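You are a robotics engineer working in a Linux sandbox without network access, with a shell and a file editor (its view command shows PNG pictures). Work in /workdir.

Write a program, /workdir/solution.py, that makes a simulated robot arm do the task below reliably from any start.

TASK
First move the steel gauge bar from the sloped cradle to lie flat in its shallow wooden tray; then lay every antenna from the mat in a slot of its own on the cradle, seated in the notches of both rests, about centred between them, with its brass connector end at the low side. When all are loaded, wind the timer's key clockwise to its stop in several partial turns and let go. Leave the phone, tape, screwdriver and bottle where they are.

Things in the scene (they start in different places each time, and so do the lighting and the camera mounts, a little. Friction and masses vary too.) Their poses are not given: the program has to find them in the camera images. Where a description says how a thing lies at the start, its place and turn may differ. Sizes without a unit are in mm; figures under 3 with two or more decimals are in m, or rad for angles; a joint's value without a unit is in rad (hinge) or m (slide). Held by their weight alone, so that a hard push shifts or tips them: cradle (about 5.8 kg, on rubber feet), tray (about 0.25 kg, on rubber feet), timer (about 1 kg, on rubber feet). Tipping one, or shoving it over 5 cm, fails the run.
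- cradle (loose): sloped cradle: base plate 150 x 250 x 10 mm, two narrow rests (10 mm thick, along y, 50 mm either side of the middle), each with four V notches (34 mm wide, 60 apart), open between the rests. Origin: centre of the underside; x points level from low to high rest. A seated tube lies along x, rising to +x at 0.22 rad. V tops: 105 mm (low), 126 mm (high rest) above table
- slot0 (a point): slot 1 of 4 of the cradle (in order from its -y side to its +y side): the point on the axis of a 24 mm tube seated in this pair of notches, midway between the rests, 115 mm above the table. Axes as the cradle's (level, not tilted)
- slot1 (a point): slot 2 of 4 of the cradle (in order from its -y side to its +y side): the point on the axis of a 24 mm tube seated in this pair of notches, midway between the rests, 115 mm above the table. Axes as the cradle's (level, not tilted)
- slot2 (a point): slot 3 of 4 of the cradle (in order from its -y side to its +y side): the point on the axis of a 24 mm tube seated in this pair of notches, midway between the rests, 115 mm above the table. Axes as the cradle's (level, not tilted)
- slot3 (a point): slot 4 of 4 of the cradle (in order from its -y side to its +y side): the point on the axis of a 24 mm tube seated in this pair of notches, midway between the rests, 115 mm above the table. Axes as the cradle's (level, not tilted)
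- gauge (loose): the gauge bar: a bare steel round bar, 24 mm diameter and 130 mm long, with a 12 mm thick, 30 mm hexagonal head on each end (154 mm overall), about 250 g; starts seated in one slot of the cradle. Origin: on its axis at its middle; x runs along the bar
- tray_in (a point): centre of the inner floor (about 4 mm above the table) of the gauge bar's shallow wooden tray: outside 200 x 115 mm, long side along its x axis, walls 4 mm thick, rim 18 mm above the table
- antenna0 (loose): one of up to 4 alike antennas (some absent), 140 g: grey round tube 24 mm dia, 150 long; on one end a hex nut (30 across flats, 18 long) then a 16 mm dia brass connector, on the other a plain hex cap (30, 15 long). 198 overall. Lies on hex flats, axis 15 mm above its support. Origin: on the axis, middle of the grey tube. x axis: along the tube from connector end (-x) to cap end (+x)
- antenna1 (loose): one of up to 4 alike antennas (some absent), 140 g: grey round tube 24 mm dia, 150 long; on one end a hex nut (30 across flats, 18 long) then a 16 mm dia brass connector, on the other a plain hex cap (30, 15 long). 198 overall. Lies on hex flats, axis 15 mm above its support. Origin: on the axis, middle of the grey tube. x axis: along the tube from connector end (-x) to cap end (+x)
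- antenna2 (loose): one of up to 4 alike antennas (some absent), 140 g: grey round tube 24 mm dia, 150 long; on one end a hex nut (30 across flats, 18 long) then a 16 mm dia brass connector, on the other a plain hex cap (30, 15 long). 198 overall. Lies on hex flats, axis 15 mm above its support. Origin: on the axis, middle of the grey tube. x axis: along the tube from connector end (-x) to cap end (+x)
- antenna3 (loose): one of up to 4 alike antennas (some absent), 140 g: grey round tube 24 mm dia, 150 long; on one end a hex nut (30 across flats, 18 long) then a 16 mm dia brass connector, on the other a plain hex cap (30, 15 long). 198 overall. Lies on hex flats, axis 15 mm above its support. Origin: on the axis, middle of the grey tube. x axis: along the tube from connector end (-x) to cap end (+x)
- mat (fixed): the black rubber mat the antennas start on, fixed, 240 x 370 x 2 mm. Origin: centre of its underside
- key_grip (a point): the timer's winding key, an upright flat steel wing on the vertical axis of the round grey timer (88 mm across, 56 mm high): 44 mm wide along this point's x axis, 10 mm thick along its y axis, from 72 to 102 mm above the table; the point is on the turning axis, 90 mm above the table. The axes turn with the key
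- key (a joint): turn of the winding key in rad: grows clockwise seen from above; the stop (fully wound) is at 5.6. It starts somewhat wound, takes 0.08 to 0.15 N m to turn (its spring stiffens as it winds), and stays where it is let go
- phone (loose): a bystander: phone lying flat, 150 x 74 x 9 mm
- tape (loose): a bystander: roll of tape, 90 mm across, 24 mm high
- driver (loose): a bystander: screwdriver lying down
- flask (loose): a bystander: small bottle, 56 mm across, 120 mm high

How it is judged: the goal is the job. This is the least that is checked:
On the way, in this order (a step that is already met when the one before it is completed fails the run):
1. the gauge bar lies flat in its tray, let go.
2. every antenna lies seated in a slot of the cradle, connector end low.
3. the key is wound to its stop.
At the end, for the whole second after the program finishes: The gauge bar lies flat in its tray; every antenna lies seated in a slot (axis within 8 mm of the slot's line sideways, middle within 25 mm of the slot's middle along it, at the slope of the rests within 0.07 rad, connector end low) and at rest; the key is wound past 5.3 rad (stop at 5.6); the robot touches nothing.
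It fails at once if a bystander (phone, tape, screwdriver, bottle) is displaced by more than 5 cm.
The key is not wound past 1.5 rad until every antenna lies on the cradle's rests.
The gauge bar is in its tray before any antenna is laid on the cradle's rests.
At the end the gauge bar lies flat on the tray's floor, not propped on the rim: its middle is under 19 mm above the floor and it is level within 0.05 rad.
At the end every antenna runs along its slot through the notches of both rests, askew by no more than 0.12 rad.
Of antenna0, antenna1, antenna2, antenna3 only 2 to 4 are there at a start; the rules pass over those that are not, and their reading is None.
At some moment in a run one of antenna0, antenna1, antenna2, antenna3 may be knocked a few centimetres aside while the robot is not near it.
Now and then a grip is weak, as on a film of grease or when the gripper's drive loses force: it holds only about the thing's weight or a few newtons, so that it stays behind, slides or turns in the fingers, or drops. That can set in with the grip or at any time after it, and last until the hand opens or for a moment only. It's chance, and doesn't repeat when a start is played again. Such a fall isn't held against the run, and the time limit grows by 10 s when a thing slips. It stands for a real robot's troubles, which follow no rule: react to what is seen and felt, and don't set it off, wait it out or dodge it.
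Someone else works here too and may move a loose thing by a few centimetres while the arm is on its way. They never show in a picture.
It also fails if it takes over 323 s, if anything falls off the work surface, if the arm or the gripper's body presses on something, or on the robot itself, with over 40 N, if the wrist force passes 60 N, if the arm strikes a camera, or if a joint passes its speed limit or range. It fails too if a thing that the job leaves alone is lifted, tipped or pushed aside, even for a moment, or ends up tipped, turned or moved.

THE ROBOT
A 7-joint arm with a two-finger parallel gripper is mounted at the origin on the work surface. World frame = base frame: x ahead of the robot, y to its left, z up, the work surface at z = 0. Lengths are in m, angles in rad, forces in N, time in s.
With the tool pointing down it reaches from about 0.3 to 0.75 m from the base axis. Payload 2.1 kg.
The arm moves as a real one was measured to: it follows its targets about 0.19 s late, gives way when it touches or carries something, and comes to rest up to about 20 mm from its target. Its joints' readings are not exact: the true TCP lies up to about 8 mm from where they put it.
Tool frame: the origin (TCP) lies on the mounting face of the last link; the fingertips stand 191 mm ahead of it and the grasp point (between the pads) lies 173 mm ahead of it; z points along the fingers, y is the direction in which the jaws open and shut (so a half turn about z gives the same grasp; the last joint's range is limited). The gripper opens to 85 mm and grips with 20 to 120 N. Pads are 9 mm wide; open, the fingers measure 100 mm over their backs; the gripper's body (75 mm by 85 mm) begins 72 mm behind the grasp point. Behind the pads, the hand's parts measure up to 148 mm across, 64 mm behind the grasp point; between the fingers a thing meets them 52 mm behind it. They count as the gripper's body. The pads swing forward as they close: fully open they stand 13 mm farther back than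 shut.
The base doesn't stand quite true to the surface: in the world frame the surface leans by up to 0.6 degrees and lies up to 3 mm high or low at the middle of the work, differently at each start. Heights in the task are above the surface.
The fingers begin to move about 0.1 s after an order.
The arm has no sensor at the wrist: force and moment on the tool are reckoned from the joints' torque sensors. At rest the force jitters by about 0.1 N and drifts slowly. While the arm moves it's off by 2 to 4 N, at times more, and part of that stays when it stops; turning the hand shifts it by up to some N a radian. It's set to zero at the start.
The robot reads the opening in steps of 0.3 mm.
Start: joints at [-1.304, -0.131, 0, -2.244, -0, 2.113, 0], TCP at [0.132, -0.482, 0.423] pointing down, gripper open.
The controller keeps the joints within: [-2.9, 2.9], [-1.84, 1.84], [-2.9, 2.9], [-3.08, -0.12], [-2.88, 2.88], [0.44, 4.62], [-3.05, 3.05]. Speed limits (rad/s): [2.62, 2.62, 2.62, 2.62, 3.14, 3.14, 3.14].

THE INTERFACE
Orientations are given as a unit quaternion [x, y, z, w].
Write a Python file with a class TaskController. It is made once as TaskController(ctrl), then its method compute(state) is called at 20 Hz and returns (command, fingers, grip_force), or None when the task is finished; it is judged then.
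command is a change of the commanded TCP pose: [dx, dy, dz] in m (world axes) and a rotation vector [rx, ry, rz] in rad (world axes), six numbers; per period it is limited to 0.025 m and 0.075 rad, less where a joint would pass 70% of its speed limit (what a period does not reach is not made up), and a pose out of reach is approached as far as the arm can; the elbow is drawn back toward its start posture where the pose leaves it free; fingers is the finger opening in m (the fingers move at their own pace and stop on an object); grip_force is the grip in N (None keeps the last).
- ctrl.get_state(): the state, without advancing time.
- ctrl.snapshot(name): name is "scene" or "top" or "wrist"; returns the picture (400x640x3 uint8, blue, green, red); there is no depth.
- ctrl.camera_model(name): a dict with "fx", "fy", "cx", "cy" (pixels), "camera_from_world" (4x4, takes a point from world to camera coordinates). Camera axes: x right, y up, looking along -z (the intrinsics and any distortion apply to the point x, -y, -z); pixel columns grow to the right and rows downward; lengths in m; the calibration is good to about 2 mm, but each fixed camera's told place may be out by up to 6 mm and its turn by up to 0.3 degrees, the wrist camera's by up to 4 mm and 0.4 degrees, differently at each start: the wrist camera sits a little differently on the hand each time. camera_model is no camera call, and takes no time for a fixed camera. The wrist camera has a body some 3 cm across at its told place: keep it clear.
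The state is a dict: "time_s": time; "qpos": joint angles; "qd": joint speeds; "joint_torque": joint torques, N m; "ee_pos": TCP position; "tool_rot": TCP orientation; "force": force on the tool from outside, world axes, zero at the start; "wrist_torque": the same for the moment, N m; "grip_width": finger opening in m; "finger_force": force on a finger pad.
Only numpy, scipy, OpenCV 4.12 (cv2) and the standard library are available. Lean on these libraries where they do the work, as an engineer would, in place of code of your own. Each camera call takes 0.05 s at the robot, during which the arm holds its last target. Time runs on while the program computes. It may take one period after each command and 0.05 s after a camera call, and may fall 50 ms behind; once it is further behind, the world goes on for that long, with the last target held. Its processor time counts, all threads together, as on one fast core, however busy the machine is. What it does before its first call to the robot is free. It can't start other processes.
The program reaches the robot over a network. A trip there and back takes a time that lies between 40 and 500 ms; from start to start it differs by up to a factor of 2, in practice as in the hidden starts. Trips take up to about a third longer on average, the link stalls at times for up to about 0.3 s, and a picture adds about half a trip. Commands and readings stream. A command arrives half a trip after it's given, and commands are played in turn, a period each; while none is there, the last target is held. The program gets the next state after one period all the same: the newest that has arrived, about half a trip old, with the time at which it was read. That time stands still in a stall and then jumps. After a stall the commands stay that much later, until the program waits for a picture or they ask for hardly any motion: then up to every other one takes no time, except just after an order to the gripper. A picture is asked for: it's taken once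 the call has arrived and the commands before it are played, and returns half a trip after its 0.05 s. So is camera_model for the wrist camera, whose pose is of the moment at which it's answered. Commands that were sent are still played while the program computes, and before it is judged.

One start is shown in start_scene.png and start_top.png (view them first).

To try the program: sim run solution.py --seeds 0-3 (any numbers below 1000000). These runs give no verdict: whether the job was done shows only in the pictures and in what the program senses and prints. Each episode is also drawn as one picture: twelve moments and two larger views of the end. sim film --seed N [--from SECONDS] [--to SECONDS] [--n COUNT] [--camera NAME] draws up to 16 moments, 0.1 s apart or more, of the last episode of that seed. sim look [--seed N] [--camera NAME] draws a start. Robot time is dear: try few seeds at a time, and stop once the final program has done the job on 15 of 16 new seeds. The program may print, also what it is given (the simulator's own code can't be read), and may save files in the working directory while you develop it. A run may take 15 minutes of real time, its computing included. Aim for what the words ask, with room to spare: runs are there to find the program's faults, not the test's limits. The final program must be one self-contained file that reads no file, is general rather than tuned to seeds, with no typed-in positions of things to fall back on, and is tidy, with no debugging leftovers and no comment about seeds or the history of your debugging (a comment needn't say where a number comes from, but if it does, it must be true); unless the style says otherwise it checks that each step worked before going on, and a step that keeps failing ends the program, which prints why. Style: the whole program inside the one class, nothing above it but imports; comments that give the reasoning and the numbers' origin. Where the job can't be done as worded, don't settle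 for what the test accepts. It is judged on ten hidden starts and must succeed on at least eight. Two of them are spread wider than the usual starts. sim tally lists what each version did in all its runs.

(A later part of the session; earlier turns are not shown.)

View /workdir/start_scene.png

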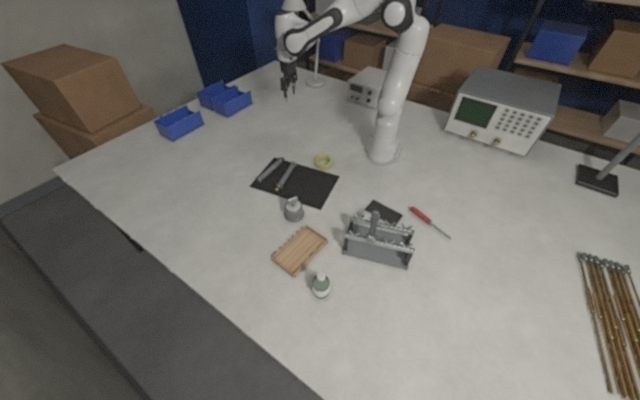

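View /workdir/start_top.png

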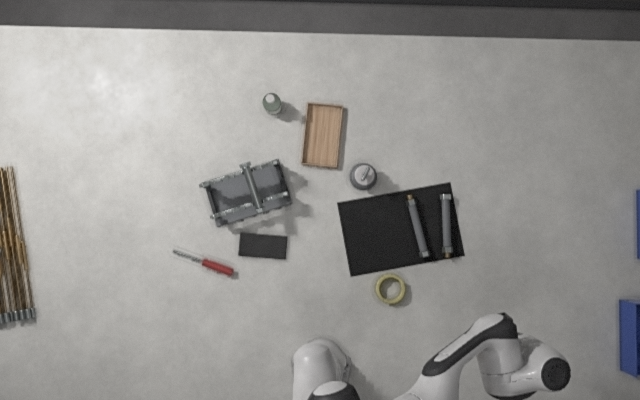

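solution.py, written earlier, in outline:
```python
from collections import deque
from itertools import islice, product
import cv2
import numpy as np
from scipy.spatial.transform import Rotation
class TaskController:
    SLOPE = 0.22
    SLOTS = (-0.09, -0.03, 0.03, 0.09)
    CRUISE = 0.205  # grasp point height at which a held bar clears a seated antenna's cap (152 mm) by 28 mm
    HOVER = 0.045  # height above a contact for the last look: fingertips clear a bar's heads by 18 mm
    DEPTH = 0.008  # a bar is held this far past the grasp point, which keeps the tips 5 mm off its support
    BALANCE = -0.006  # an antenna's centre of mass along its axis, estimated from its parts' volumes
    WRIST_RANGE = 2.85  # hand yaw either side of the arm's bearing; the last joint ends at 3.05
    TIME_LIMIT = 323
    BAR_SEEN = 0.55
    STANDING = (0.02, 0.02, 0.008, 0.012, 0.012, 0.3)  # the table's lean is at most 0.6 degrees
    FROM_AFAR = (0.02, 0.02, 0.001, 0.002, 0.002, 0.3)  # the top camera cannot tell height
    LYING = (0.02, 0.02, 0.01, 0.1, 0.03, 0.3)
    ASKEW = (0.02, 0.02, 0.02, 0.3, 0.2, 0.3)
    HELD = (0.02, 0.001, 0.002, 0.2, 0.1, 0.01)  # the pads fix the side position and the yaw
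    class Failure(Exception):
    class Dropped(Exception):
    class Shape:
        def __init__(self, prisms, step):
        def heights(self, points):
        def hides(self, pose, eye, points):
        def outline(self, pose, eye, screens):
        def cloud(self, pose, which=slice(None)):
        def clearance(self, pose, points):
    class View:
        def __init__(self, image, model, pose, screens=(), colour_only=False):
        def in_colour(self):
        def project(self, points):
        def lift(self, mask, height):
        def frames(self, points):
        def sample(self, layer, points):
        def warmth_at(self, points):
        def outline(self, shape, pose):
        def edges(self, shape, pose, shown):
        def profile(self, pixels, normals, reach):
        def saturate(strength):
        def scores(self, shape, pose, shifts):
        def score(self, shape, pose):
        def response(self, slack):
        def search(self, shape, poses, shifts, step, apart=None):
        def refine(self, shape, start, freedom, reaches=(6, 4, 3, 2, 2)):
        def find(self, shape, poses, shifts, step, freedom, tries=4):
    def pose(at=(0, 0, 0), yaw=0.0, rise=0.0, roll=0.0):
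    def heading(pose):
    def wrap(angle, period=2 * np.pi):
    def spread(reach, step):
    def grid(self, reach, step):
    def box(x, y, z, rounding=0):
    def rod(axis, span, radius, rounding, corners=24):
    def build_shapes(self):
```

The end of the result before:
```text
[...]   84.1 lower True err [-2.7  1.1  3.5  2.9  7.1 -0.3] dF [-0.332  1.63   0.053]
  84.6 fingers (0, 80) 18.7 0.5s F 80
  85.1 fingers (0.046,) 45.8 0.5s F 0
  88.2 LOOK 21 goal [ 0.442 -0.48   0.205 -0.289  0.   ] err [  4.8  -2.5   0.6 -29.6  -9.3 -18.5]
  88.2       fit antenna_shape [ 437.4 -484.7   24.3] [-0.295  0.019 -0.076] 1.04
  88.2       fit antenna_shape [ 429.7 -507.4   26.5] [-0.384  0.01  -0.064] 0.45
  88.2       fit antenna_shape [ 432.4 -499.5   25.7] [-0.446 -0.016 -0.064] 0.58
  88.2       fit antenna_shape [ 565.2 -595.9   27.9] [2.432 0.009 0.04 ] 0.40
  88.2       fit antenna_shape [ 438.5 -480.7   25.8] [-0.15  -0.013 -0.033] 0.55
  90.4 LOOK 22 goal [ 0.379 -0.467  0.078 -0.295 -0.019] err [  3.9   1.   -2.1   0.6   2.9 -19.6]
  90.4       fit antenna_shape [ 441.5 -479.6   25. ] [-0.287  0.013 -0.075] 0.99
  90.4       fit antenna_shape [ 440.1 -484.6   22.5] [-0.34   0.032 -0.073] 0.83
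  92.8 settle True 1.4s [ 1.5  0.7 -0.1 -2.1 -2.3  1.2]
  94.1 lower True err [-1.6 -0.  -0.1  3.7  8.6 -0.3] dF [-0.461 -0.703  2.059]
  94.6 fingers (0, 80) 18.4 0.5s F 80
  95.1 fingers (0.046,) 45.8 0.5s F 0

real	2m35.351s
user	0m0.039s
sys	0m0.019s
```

```bash
cd /workdir; cat > dev/show.py <<'E'
import sys,pickle,cv2,numpy as np
sys.path.insert(0,'/workdir')
from solution import TaskController as C
np.set_printoptions(precision=3,suppress=True,linewidth=200)
c=C.__new__(C);c.build_shapes()
def view(p): return C.View(p['im'],p['model'],p['pose'],[(c.hand_shape(p['w']),p['hand'])])
def draw(v,items,k=1.5,gain=1.2):
    im=cv2.resize(cv2.convertScaleAbs(v.image,alpha=gain),None,fx=k,fy=k,interpolation=cv2.INTER_CUBIC)
    cols=[(0,0,255),(0,255,0),(255,0,0),(0,255,255),(255,0,255),(255,255,0)]
    for j,(sh,po) in enumerate(items):
        for p in v.project(sh.cloud(po,v.outline(sh,po))): cv2.circle(im,tuple(np.rint(((p+.5)*k-.5)*4).astype(int)),3,cols[j%6],-1,cv2.LINE_AA,2)
    return im
def sheet(out,n=2,f='/workdir/m.png'):
    while len(out)%n: out.append(out[0]*0)
    cv2.imwrite(f,np.vstack([np.hstack(out[i:i+n]) for i in range(0,len(out),n)]))
def load(s): return pickle.load(open(f'/workdir/data/s{s}.pkl','rb'))
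if __name__=='__main__':
    out=[];args=sys.argv[1:];raw=args[0]=='raw';args=args[raw:]
    for a in args:
        s,i=a.split(':');p=load(s)['P'][int(i)]
        im=draw(view(p),[] if raw else [(getattr(c,n),po) for n,po in p['fits']],1.5 if len(args)<7 else 1);cv2.putText(im,a,(5,25),0,.8,(255,0,0),2);out.append(im)
    sheet(out,2 if len(args)<7 else 3)
E
python3 dev/show.py 0:0 0:2 0:3 0:5 0:6 0:8
```

View /workdir/m.png

```bash
cd /workdir; python3 - <<'E'
import sys;sys.path.insert(0,'dev')
from show import *
from scipy.spatial.transform import Rotation as R
np.set_printoptions(precision=1)
for st,g,tr,o,gr in load(0)['L']:
    if 26<st['time_s']<32.4:
        Rm=R.from_quat(st['tool_rot']);h=st['ee_pos']+Rm.apply([0,0,.173])
        print('%.2f'%st['time_s'],g[:3]*1e3,(h-g[:3])*1e3,tr*1e3,st['force'],'%.1f %.0f'%(st['grip_width']*1e3,st['finger_force']))
E
```

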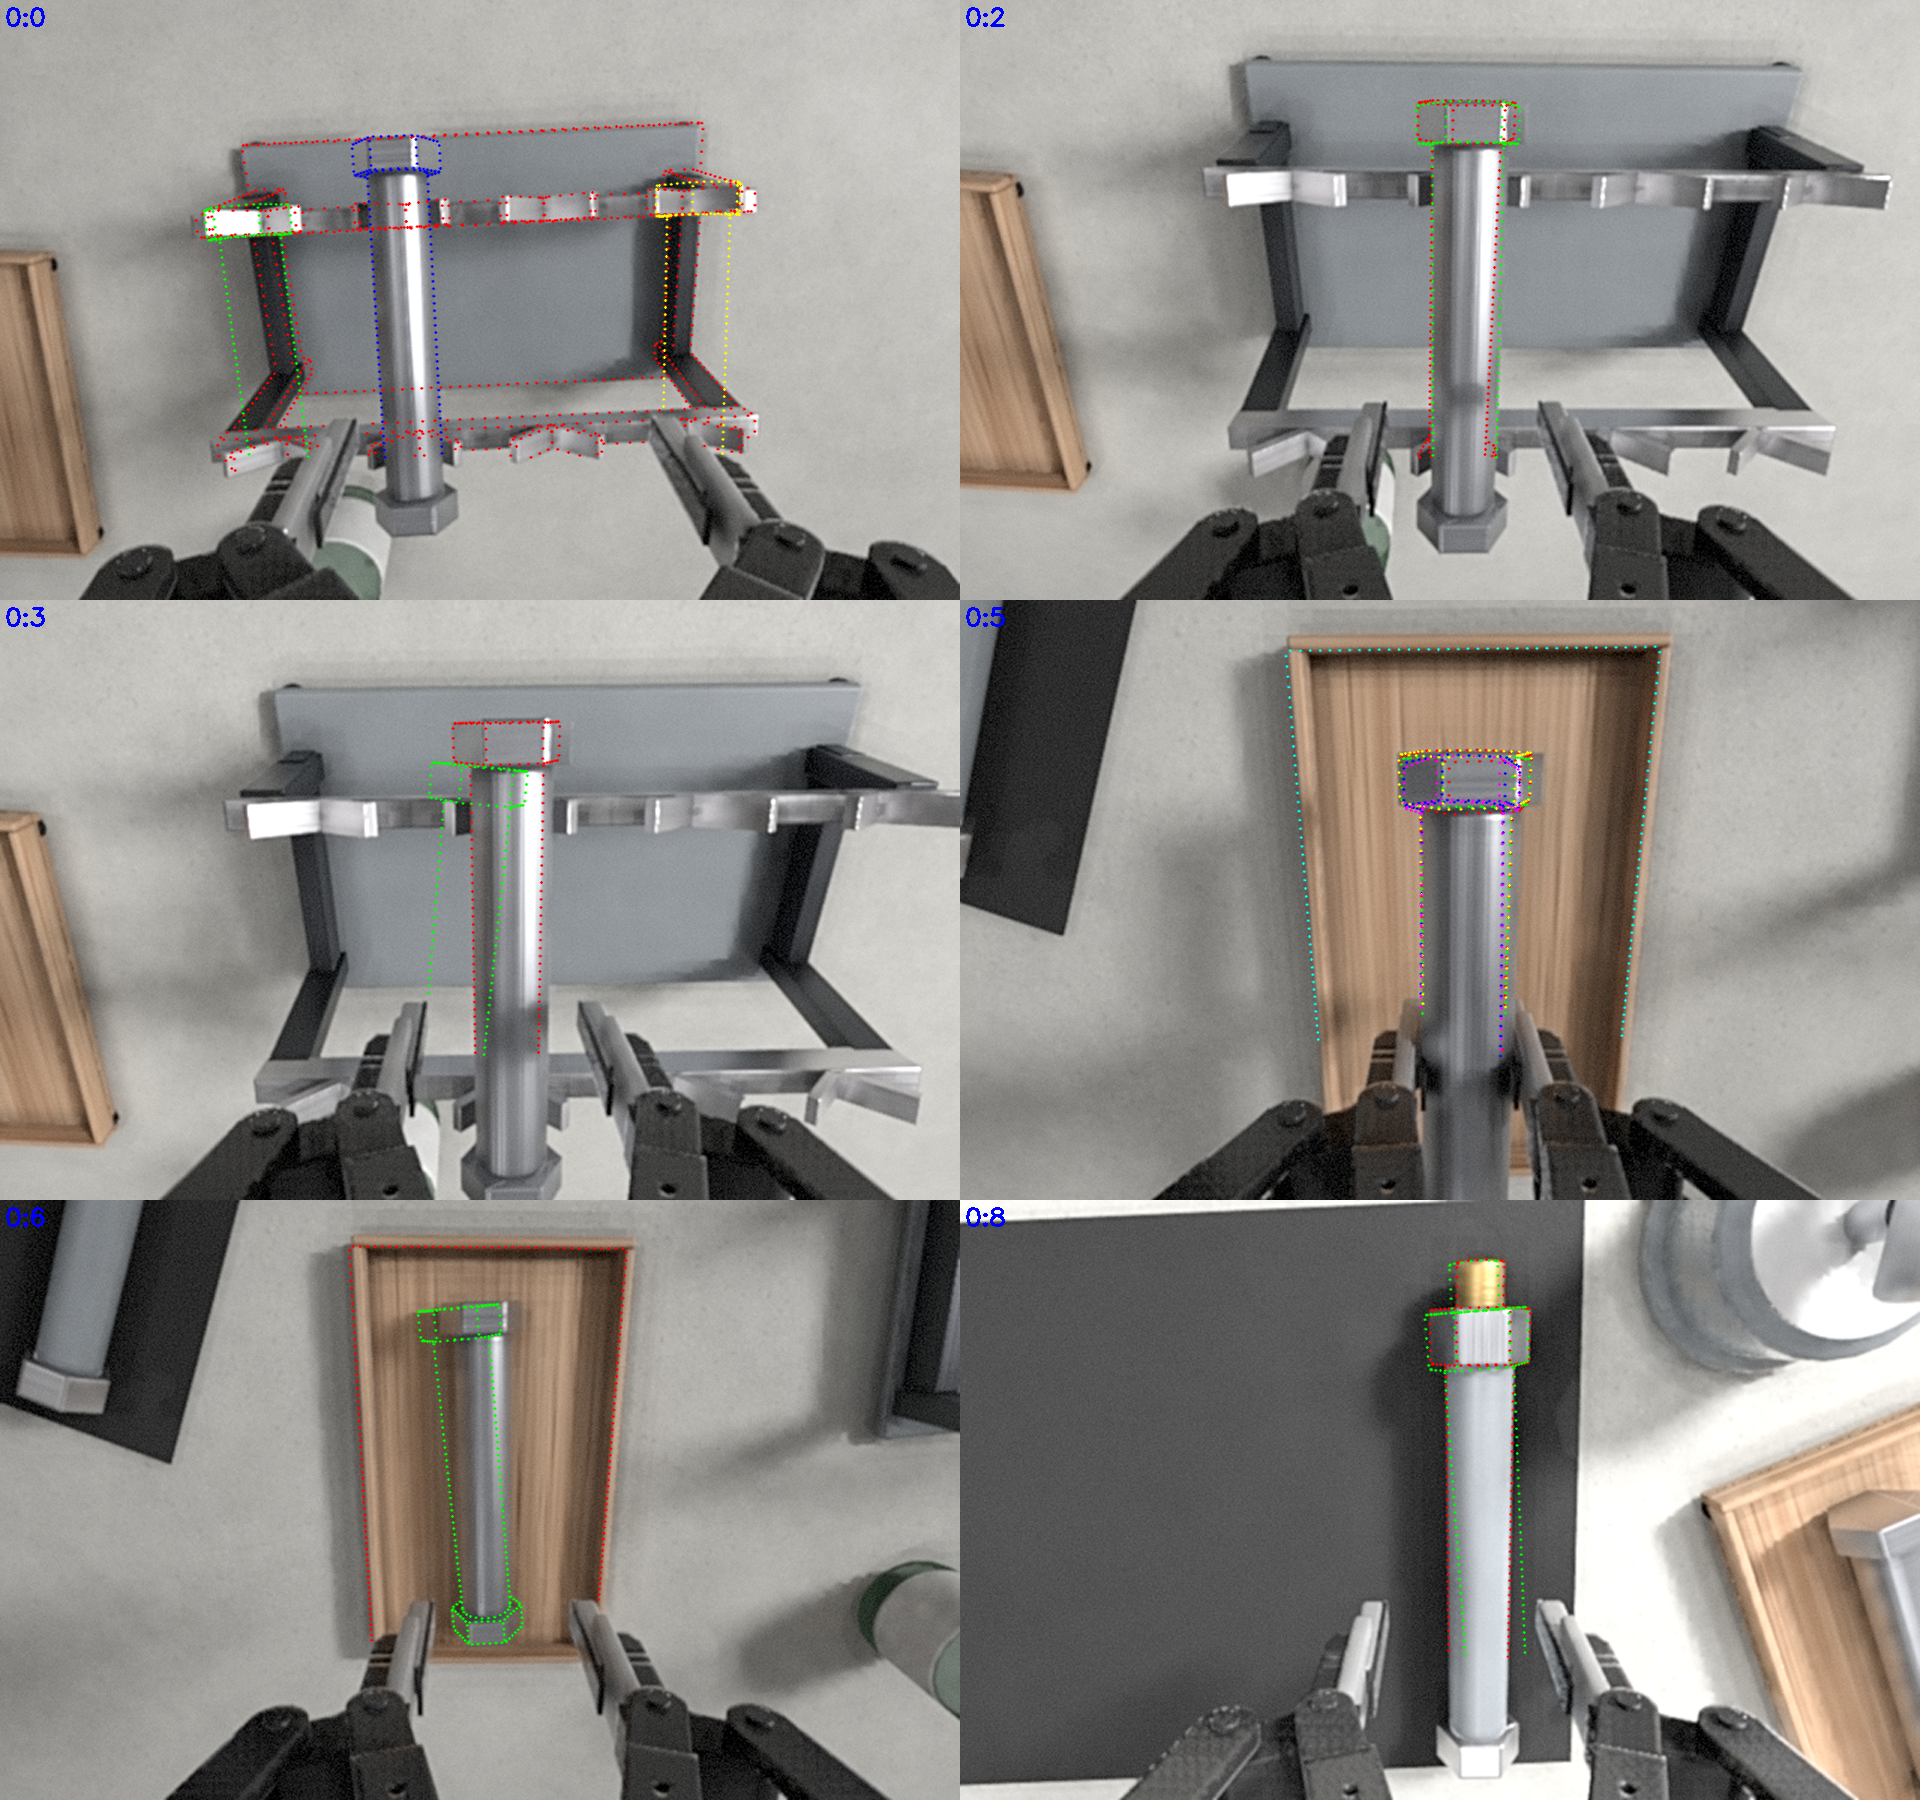

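```text
26.49 [ 580.1 -216.3  199.1] [ 6.9 -4.  15.8] [  3.   -1.4  12.7  -2.2  -8.5 -13.6] [-4.3 -1.4  0.8] 46.1 0
26.54 [ 579.5 -216.9  193.1] [ 7.5 -3.4 21.8] [  3.   -1.4  12.7  -2.2  -8.5 -13.6] [-4.4 -1.4  0.8] 46.1 0
26.59 [ 578.8 -217.7  185.2] [ 8.3 -2.6 29.7] [  3.   -1.4  12.7  -2.2  -8.5 -13.6] [-4.5 -1.6  0.8] 46.1 0
26.64 [ 577.8 -218.6  175.3] [ 9.3 -1.6 39.6] [  3.   -1.4  12.7  -2.2  -8.5 -13.6] [-4.4 -1.6  0.6] 46.1 0
26.68 [ 576.6 -219.8  163.4] [10.5 -0.4 51.4] [  3.   -1.4  12.7  -2.2  -8.5 -13.6] [-4.5 -1.5  0.9] 46.1 0
26.74 [ 575.2 -221.2  149.5] [11.9  0.9 64.8] [  3.   -1.4  12.7  -2.2  -8.5 -13.6] [-4.  -1.7  0.9] 46.1 0
26.79 [ 573.7 -222.7  133.7] [13.3  2.3 79.4] [  3.   -1.4  12.7  -2.2  -8.5 -13.6] [-3.5 -1.6  1. ] 46.1 0
26.83 [ 572.3 -224.1  119.8] [14.3  3.5 91.3] [  3.   -1.4  12.7  -2.2  -8.5 -13.6] [-3.6 -1.9  1. ] 46.1 0
26.88 [ 571.1 -225.2  108. ] [14.7  4.4 99.5] [  3.   -1.4  12.7  -2.2  -8.5 -13.6] [-5.  -1.4  1. ] 46.1 0
26.92 [ 570.1 -226.2   98. ] [ 14.9   5.  106. ] [  3.   -1.4  12.7  -2.2  -8.5 -13.6] [-4.1 -0.6  0.5] 46.1 0
26.92 [ 569.3 -227.    90.1] [ 15.7   5.8 113.9] [  3.   -1.4  12.7  -2.2  -8.5 -13.6] [-4.1 -0.6  0.5] 46.1 0
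26.92 [ 568.7 -227.5   84.2] [ 16.3   6.4 119.8] [  3.   -1.4  12.7  -2.2  -8.5 -13.6] [-4.1 -0.6  0.5] 46.1 0
26.92 [ 568.3 -227.9   80.2] [ 16.7   6.7 123.8] [  3.   -1.4  12.7  -2.2  -8.5 -13.6] [-4.1 -0.6  0.5] 46.1 0
27.14 [ 568.1 -228.1   78.2] [ 9.3  2.2 78.4] [  3.   -1.4  12.7  -2.2  -8.5 -13.6] [-4.3 -0.1 -0.5] 46.1 0
27.19 [ 568.1 -228.1   78.2] [ 7.1  1.2 66.1] [  3.   -1.4  12.7  -2.2  -8.5 -13.6] [-5.7 -0.3 -1.6] 46.1 0
27.24 [ 568.1 -228.1   78.2] [ 5.5  0.5 56.5] [  3.   -1.4  12.7  -2.2  -8.5 -13.6] [-3.3 -0.1 -1.8] 46.1 0
27.29 [ 568.1 -228.1   78.2] [ 4.7  0.1 50.1] [  3.   -1.4  12.7  -2.2  -8.5 -13.6] [-3.3 -0.7 -2.8] 46.1 0
27.34 [ 568.1 -228.1   78.2] [ 4.9 -0.4 45.8] [  3.   -1.4  12.7  -2.2  -8.5 -13.6] [-3.9  0.  -1. ] 46.1 0
27.39 [ 568.1 -228.1   78.2] [ 5.2 -0.9 41.8] [  3.   -1.4  12.7  -2.2  -8.5 -13.6] [-3.3  0.3  0.2] 46.1 0
27.44 [ 568.1 -228.1   78.2] [ 5.2 -1.4 37.4] [  3.   -1.4  12.7  -2.2  -8.5 -13.6] [-3.5 -0.4  1.4] 46.1 0
27.49 [ 568.1 -228.1   78.2] [ 4.8 -1.9 32.2] [  3.   -1.4  12.7  -2.2  -8.5 -13.6] [-3.7  0.3  0.2] 46.1 0
27.53 [ 568.1 -228.1   78.2] [ 4.1 -2.3 27.6] [  3.   -1.4  12.7  -2.2  -8.5 -13.6] [-4.3  0.1  0.8] 46.1 0
27.59 [ 568.1 -228.1   78.2] [ 2.9 -2.8 21.3] [  3.   -1.4  12.7  -2.2  -8.5 -13.6] [-4.7  0.6 -0.2] 46.1 0
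27.64 [ 568.1 -228.1   78.2] [ 2.1 -3.1 16.7] [  3.   -1.4  12.7  -2.2  -8.5 -13.6] [-4.5 -0.  -1.9] 46.1 0
27.68 [ 568.1 -228.1   78.2] [ 1.6 -3.4 13.8] [  3.   -1.4  12.7  -2.2  -8.5 -13.6] [-4.6 -0.4 -1.9] 46.1 0
27.74 [ 568.1 -228.1   78.2] [ 1.4 -3.6 11.2] [  3.   -1.4  12.7  -2.2  -8.5 -13.6] [-4.3 -0.9 -1.5] 46.1 0
27.79 [ 568.1 -228.1   78.2] [ 1.3 -3.6 10.2] [  3.   -1.4  12.7  -2.2  -8.5 -13.6] [-4.9 -1.1 -0.6] 46.1 0
27.84 [ 568.4 -227.2   78.4] [ 1.  -4.3  9.9] [  3.   -1.4  12.7  -2.2  -8.5 -13.6] [-5.1 -0.6 -0.2] 46.1 0
28.42 [ 569.  -225.4   78.6] [ 1.1 -5.3  9.6] [  3.   -1.4  12.7  -2.2  -8.5 -13.6] [-5.1 -0.6 -0.1] 46.1 0
28.48 [ 569.6 -223.6   78.9] [ 0.5 -7.1  9.3] [  3.   -1.4  12.7  -2.2  -8.5 -13.6] [-5.  -0.7 -0.1] 46.1 0
28.52 [ 569.9 -222.6   79. ] [ 0.3 -8.   9.2] [  3.   -1.4  12.7  -2.2  -8.5 -13.6] [-5.  -0.6 -0.2] 46.1 0
28.57 [ 569.9 -222.6   79. ] [ 0.3 -8.   9.2] [  3.   -1.4  12.7  -2.2  -8.5 -13.6] [-4.8 -0.7 -0.2] 46.1 0
28.62 [ 569.9 -222.6   79. ] [ 0.5 -8.   9.2] [  3.   -1.4  12.7  -2.2  -8.5 -13.6] [-4.7 -0.5 -0.4] 46.1 0
28.68 [ 569.9 -222.6   79. ] [ 1.3 -7.9  9.4] [  3.   -1.4  12.7  -2.2  -8.5 -13.6] [-4.5  0.2 -0.4] 46.1 0
28.73 [ 569.9 -222.6   79. ] [ 2.9 -7.6  9.7] [  3.   -1.4  12.7  -2.2  -8.5 -13.6] [-4.   0.1 -0.3] 46.1 0
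28.77 [ 569.9 -222.6   79. ] [ 4.6 -7.   9.7] [  3.   -1.4  12.7  -2.2  -8.5 -13.6] [-4.4  0.7 -0.2] 46.1 0
28.82 [ 569.9 -222.6   79. ] [ 5.9 -6.   9.5] [  3.   -1.4  12.7  -2.2  -8.5 -13.6] [-5.4  0.7 -1.1] 46.1 0
28.88 [ 569.9 -222.6   79. ] [ 6.6 -4.9  9.1] [  3.   -1.4  12.7  -2.2  -8.5 -13.6] [-5.4  0.3 -0.4] 46.1 0
28.92 [ 569.9 -222.6   79. ] [ 6.8 -4.2  8.7] [  3.   -1.4  12.7  -2.2  -8.5 -13.6] [-4.7 -0.2 -0.3] 46.1 0
28.98 [ 569.9 -222.6   79. ] [ 6.9 -3.5  8.4] [  3.   -1.4  12.7  -2.2  -8.5 -13.6] [-4.8 -0.7 -0.1] 46.1 0
29.02 [ 569.9 -222.6   79. ] [ 6.9 -3.3  8.2] [  1.3  -0.6  10.6  -0.9 -10.2 -12.4] [-4.6 -0.6 -0.1] 46.1 0
29.07 [ 569.9 -222.6   79. ] [ 6.9 -3.2  8.2] [ -0.    0.    9.1   0.1 -11.3 -11.5] [-4.6 -0.9 -0.2] 46.1 0
29.12 [ 569.9 -222.6   79. ] [ 6.9 -3.2  8.2] [ -1.    0.5   7.9   0.8 -12.2 -10.9] [-4.7 -1.  -0. ] 46.1 0
29.18 [ 569.9 -222.6   79. ] [ 6.9 -3.3  8.2] [ -1.7   0.8   7.1   1.4 -12.9 -10.4] [-4.8 -1.1 -0.3] 46.1 0
29.23 [ 569.9 -222.6   79. ] [ 6.9 -3.3  8.2] [ -2.3   1.1   6.4   1.8 -13.3 -10. ] [-4.8 -1.1 -0.3] 46.1 0
29.27 [ 569.9 -222.6   79. ] [ 6.9 -3.3  8. ] [ -2.7   1.3   6.    2.1 -13.6  -9.6] [-4.3 -0.9 -0.2] 46.1 0
29.32 [ 569.9 -222.6   79. ] [ 6.8 -3.3  7.5] [ -3.    1.5   5.8   2.3 -13.4  -9.4] [-4.4 -1.1  0.4] 46.1 0
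29.38 [ 569.9 -222.6   79. ] [ 6.4 -3.1  6.5] [ -3.1   1.5   5.9   2.5 -13.   -9.1] [-4.3 -0.6 -0.3] 46.1 0
29.43 [ 569.9 -222.6   79. ] [ 5.6 -2.8  5.1] [ -3.4   1.7   5.8   2.9 -13.   -8.6] [-4.2 -0.7 -0.8] 46.1 0
29.48 [ 569.9 -222.6   79. ] [ 4.7 -2.4  3.6] [ -3.7   1.9   5.7   3.3 -13.2  -7.9] [-3.2 -0.8 -1. ] 46.1 0
29.52 [ 569.9 -222.6   79. ] [ 3.7 -2.1  2.2] [ -4.    2.1   5.7   3.7 -13.5  -7.2] [-4.5 -0.3 -0.7] 46.1 0
29.57 [ 569.9 -222.6   79. ] [ 3.  -1.8  1.2] [ -4.2   2.2   5.8   4.  -13.9  -6.5] [-4.9  0.1 -0.1] 46.1 0
29.62 [ 569.9 -222.6   79. ] [ 2.2 -1.4  0.1] [ -4.3   2.3   5.9   4.2 -14.4  -5.9] [-4.1 -0.2 -1.7] 46.1 0
29.68 [ 569.9 -222.6   79. ] [ 1.8 -1.2 -0.4] [ -4.3   2.4   6.    4.3 -15.   -5.3] [-3.7 -0.4 -1.5] 46.1 0
29.73 [ 569.9 -222.6   78. ] [ 1.5 -1.   0.3] [ -4.3   2.4   6.    4.4 -15.4  -4.8] [-3.3 -0.2 -1.5] 46.1 0
29.77 [ 569.9 -222.6   76. ] [ 1.3 -0.8  2.3] [ -4.4   2.4   6.    4.4 -15.6  -4.4] [-3.7  0.1 -1.4] 46.1 0
29.82 [ 569.9 -222.6   73. ] [ 1.2 -0.6  5.4] [ -4.4   2.4   6.    4.4 -15.7  -4. ] [-3.5  0.3 -1. ] 46.1 0
29.87 [ 569.9 -222.6   70. ] [ 1.  -0.5  8.6] [ -4.5   2.4   6.    4.4 -15.7  -3.5] [-3.7  0.2 -0.9] 46.1 0
29.93 [ 569.9 -222.6   67. ] [ 0.9 -0.3 11.8] [ -4.6   2.4   6.    4.5 -15.7  -2.9] [-4.   0.2 -0.9] 46.1 0
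29.98 [ 569.9 -222.6   64. ] [ 0.8 -0.2 15. ] [ -4.7   2.4   6.    4.6 -15.6  -2.3] [-3.9  0.3 -0.6] 46.1 0
30.02 [ 569.9 -222.6   61. ] [ 0.8 -0.1 18.1] [ -4.8   2.4   6.    4.7 -15.4  -1.7] [-3.6  0.1 -0.4] 46.1 0
30.07 [ 569.9 -222.6   58. ] [ 0.7  0.  20.6] [ -4.8   2.4   6.    4.9 -15.2  -1.1] [-3.4 -0.5 -0.3] 46.1 0
30.12 [ 569.9 -222.6   55. ] [ 0.4  0.1 22.9] [ -4.8   2.3   6.    5.  -15.   -0.5] [-3.7 -0.  -0.2] 46.1 0
30.15 [ 569.9 -222.6   52. ] [ 0.   0.3 25.2] [ -4.7   2.3   6.    5.1 -14.7   0.1] [-3.2  0.3  0.4] 46.1 0
30.15 [ 569.9 -222.6   49. ] [ 0.   0.3 28.2] [ -4.7   2.3   6.    5.1 -14.7   0.1] [-3.2  0.3  0.4] 46.1 0
30.15 [ 569.9 -222.6   46. ] [ 0.   0.3 31.2] [ -4.7   2.3   6.    5.1 -14.7   0.1] [-3.2  0.3  0.4] 46.1 0
30.15 [ 569.9 -222.6   43. ] [ 0.   0.3 34.2] [ -4.7   2.3   6.    5.1 -14.7   0.1] [-3.2  0.3  0.4] 46.1 0
30.38 [ 569.9 -222.6   40. ] [-3.9  1.9 29.5] [ -3.7   1.8   6.    5.2 -14.1   1. ] [-2.7  0.1 -1.2] 46.1 0
30.43 [ 569.9 -222.6   37. ] [-4.5  2.2 30.5] [ -2.9   1.4   6.    5.2 -13.8   2. ] [-2.7 -0.7 -0.4] 46.1 0
30.48 [ 569.9 -222.6   35. ] [-4.9  2.3 31. ] [ -2.2   1.1   6.    5.2 -13.6   2.8] [-2.7 -0.7 -0.5] 46.1 0
30.52 [ 569.9 -222.6   34. ] [-5.   2.4 30.8] [ -1.6   0.8   6.    5.2 -13.6   3.5] [-3.2 -1.   0.1] 46.1 0
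30.57 [ 569.9 -222.6   34. ] [-4.9  2.4 29.7] [ -1.1   0.6   6.    5.2 -13.4   4.2] [-3.4 -1.   0.2] 46.1 0
30.62 [ 569.9 -222.6   34. ] [-4.7  2.4 28.6] [ -0.8   0.4   6.    5.3 -13.1   4.7] [-2.9 -0.6  0.6] 46.1 0
30.68 [ 569.9 -222.6   34. ] [-4.6  2.4 26.4] [ -0.6   0.3   6.    5.3 -12.8   5.1] [-3.9 -0.   1. ] 46.1 0
30.73 [ 569.9 -222.6   34. ] [-4.6  2.3 24.2] [ -0.5   0.2   6.    5.4 -12.5   5.4] [-4.3  0.5  0.6] 46.1 0
30.77 [ 569.9 -222.6   34. ] [-4.6  2.4 21.5] [ -0.2   0.    6.    5.5 -12.1   5.9] [-4.  -0.2  0.9] 46.1 0
30.82 [ 569.9 -222.6   34. ] [-4.7  2.4 18.5] [  0.3  -0.2   6.    5.6 -11.7   6.5] [-3.8 -0.2  1.9] 46.1 0
30.88 [ 569.9 -222.6   34. ] [-4.8  2.4 15.3] [  0.9  -0.5   6.    5.6 -11.5   7.1] [-4.4 -1.2  1.2] 46.1 0
30.93 [ 569.9 -222.6   34. ] [-5.   2.5 12.2] [  1.5  -0.8   6.    5.6 -11.5   7.7] [-4.7 -0.7  0.5] 46.1 0
30.98 [ 569.9 -222.6   34. ] [-5.2  2.6  9.3] [  1.5  -0.8   6.    5.6 -11.5   7.7] [-4.2 -0.8 -0.8] 46.1 0
31.02 [ 569.9 -222.6   34. ] [-5.5  2.7  7.4] [  1.5  -0.8   6.    5.6 -11.5   7.7] [-3.3 -1.  -0.5] 46.1 0
31.07 [ 569.9 -222.6   34. ] [-5.8  2.8  5.8] [  1.5  -0.8   6.    5.6 -11.5   7.7] [-3.9 -1.1 -1. ] 46.1 0
31.12 [ 569.9 -222.6   34. ] [-6.   2.9  4.7] [  1.5  -0.8   6.    5.6 -11.5   7.7] [-3.8 -0.5 -0.2] 46.1 0
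31.18 [ 569.9 -222.6   34. ] [-6.1  3.   4.5] [  1.5  -0.8   6.    5.6 -11.5   7.7] [-3.5 -0.5 -0. ] 46.1 0
31.23 [ 569.9 -222.6   34. ] [-5.8  2.9  4.7] [  1.5  -0.8   6.    5.6 -11.5   7.7] [-3.3 -0.8 -0.5] 46.1 0
31.27 [ 569.9 -222.6   34. ] [-5.3  2.7  5.1] [  1.5  -0.8   6.    5.6 -11.5   7.7] [-3.  -0.5 -0.7] 46.1 0
31.32 [ 569.9 -222.6   34. ] [-4.6  2.5  5.6] [  1.5  -0.8   6.    5.6 -11.5   7.7] [-3.2 -0.5 -0.7] 46.1 0
31.38 [ 569.9 -222.6   34. ] [-3.9  2.3  6.1] [  1.5  -0.8   6.    5.6 -11.5   7.7] [-4.  -0.4 -0.6] 46.1 0
31.43 [ 569.9 -222.6   34. ] [-3.4  2.1  6.5] [  1.5  -0.8   6.    5.6 -11.5   7.7] [-3.7 -0.5 -1. ] 46.1 0
31.48 [ 569.9 -222.6   34. ] [-3.   2.   6.8] [  1.5  -0.8   6.    5.6 -11.5   7.7] [-3.8 -0.4 -0.9] 43.5 0
31.52 [ 569.9 -222.6   34. ] [-2.8  1.9  6.9] [  1.5  -0.8   6.    5.6 -11.5   7.7] [-4.  -0.2 -0.8] 36.3 0
31.57 [ 569.9 -222.6   34. ] [-2.8  1.9  7. ] [  1.5  -0.8   6.    5.6 -11.5   7.7] [-4.3 -0.3 -0.7] 28.8 0
31.62 [ 569.9 -222.6   34. ] [-2.4  2.2  7.2] [  1.5  -0.8   6.    5.6 -11.5   7.7] [-8.2 -0.2  8.1] 21.6 19
31.68 [ 569.9 -222.6   34. ] [-2.   2.   7.9] [  1.5  -0.8   6.    5.6 -11.5   7.7] [-3.5 -0.5 -1.1] 16.7 79
31.72 [ 569.9 -222.6   34. ] [-1.9  1.8  7.9] [  1.5  -0.8   6.    5.6 -11.5   7.7] [-4.5  0.5  2.9] 16.4 78
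31.77 [ 569.9 -222.6   34. ] [-1.9  1.8  7.9] [  1.5  -0.8   6.    5.6 -11.5   7.7] [-4.6  0.2  1.1] 16.4 78
31.82 [ 569.9 -222.6   34. ] [-1.8  1.8  7.9] [  1.5  -0.8   6.    5.6 -11.5   7.7] [-4.6  0.2  1. ] 16.4 78
31.88 [ 569.9 -222.6   34. ] [-1.9  1.8  7.9] [  1.5  -0.8   6.    5.6 -11.5   7.7] [-4.6  0.1  1.1] 16.4 78
31.93 [ 569.9 -222.6   34. ] [-1.9  1.8  7.9] [  1.5  -0.8   6.    5.6 -11.5   7.7] [-4.6  0.1  1. ] 16.4 78
31.98 [ 569.9 -222.6   34. ] [-1.9  1.8  7.9] [  1.5  -0.8   6.    5.6 -11.5   7.7] [-4.6  0.1  1.2] 16.4 78
32.02 [ 569.9 -222.6   34. ] [-1.9  1.8  7.9] [  1.5  -0.8   6.    5.6 -11.5   7.7] [-4.6  0.1  1.2] 16.4 78
32.08 [ 569.9 -222.6   34. ] [-1.9  1.9  7.8] [  1.5  -0.8   6.    5.6 -11.5   7.7] [-3.3 -0.5 -1.5] 19.0 42
32.12 [ 569.9 -222.6   34. ] [-2.1  1.9  7.3] [  1.5  -0.8   6.    5.6 -11.5   7.7] [-3.3 -0.7 -0.7] 26.2 0
32.17 [ 569.9 -222.6   34. ] [-2.3  2.   6.9] [  1.5  -0.8   6.    5.6 -11.5   7.7] [-3.9 -0.9 -0.2] 33.7 0
32.23 [ 569.9 -222.6   34. ] [-2.5  2.   6.6] [  1.5  -0.8   6.    5.6 -11.5   7.7] [-4.1 -0.4 -0.2] 41.2 0
32.27 [ 569.9 -222.6   36.1] [-2.6  2.   4.2] [  1.5  -0.8   6.    5.6 -11.5   7.7] [-3.9 -0.5 -0.2] 45.8 0
32.32 [ 569.9 -222.6   40.4] [-2.6  2.  -0.1] [  1.5  -0.8   6.    5.6 -11.5   7.7] [-3.9 -0.3 -0.2] 46.1 0
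32.38 [ 569.9 -222.6   46.8] [-2.6  2.  -6.5] [  1.5  -0.8   6.    5.6 -11.5   7.7] [-4.  -0.3  0. ] 46.1 0
```

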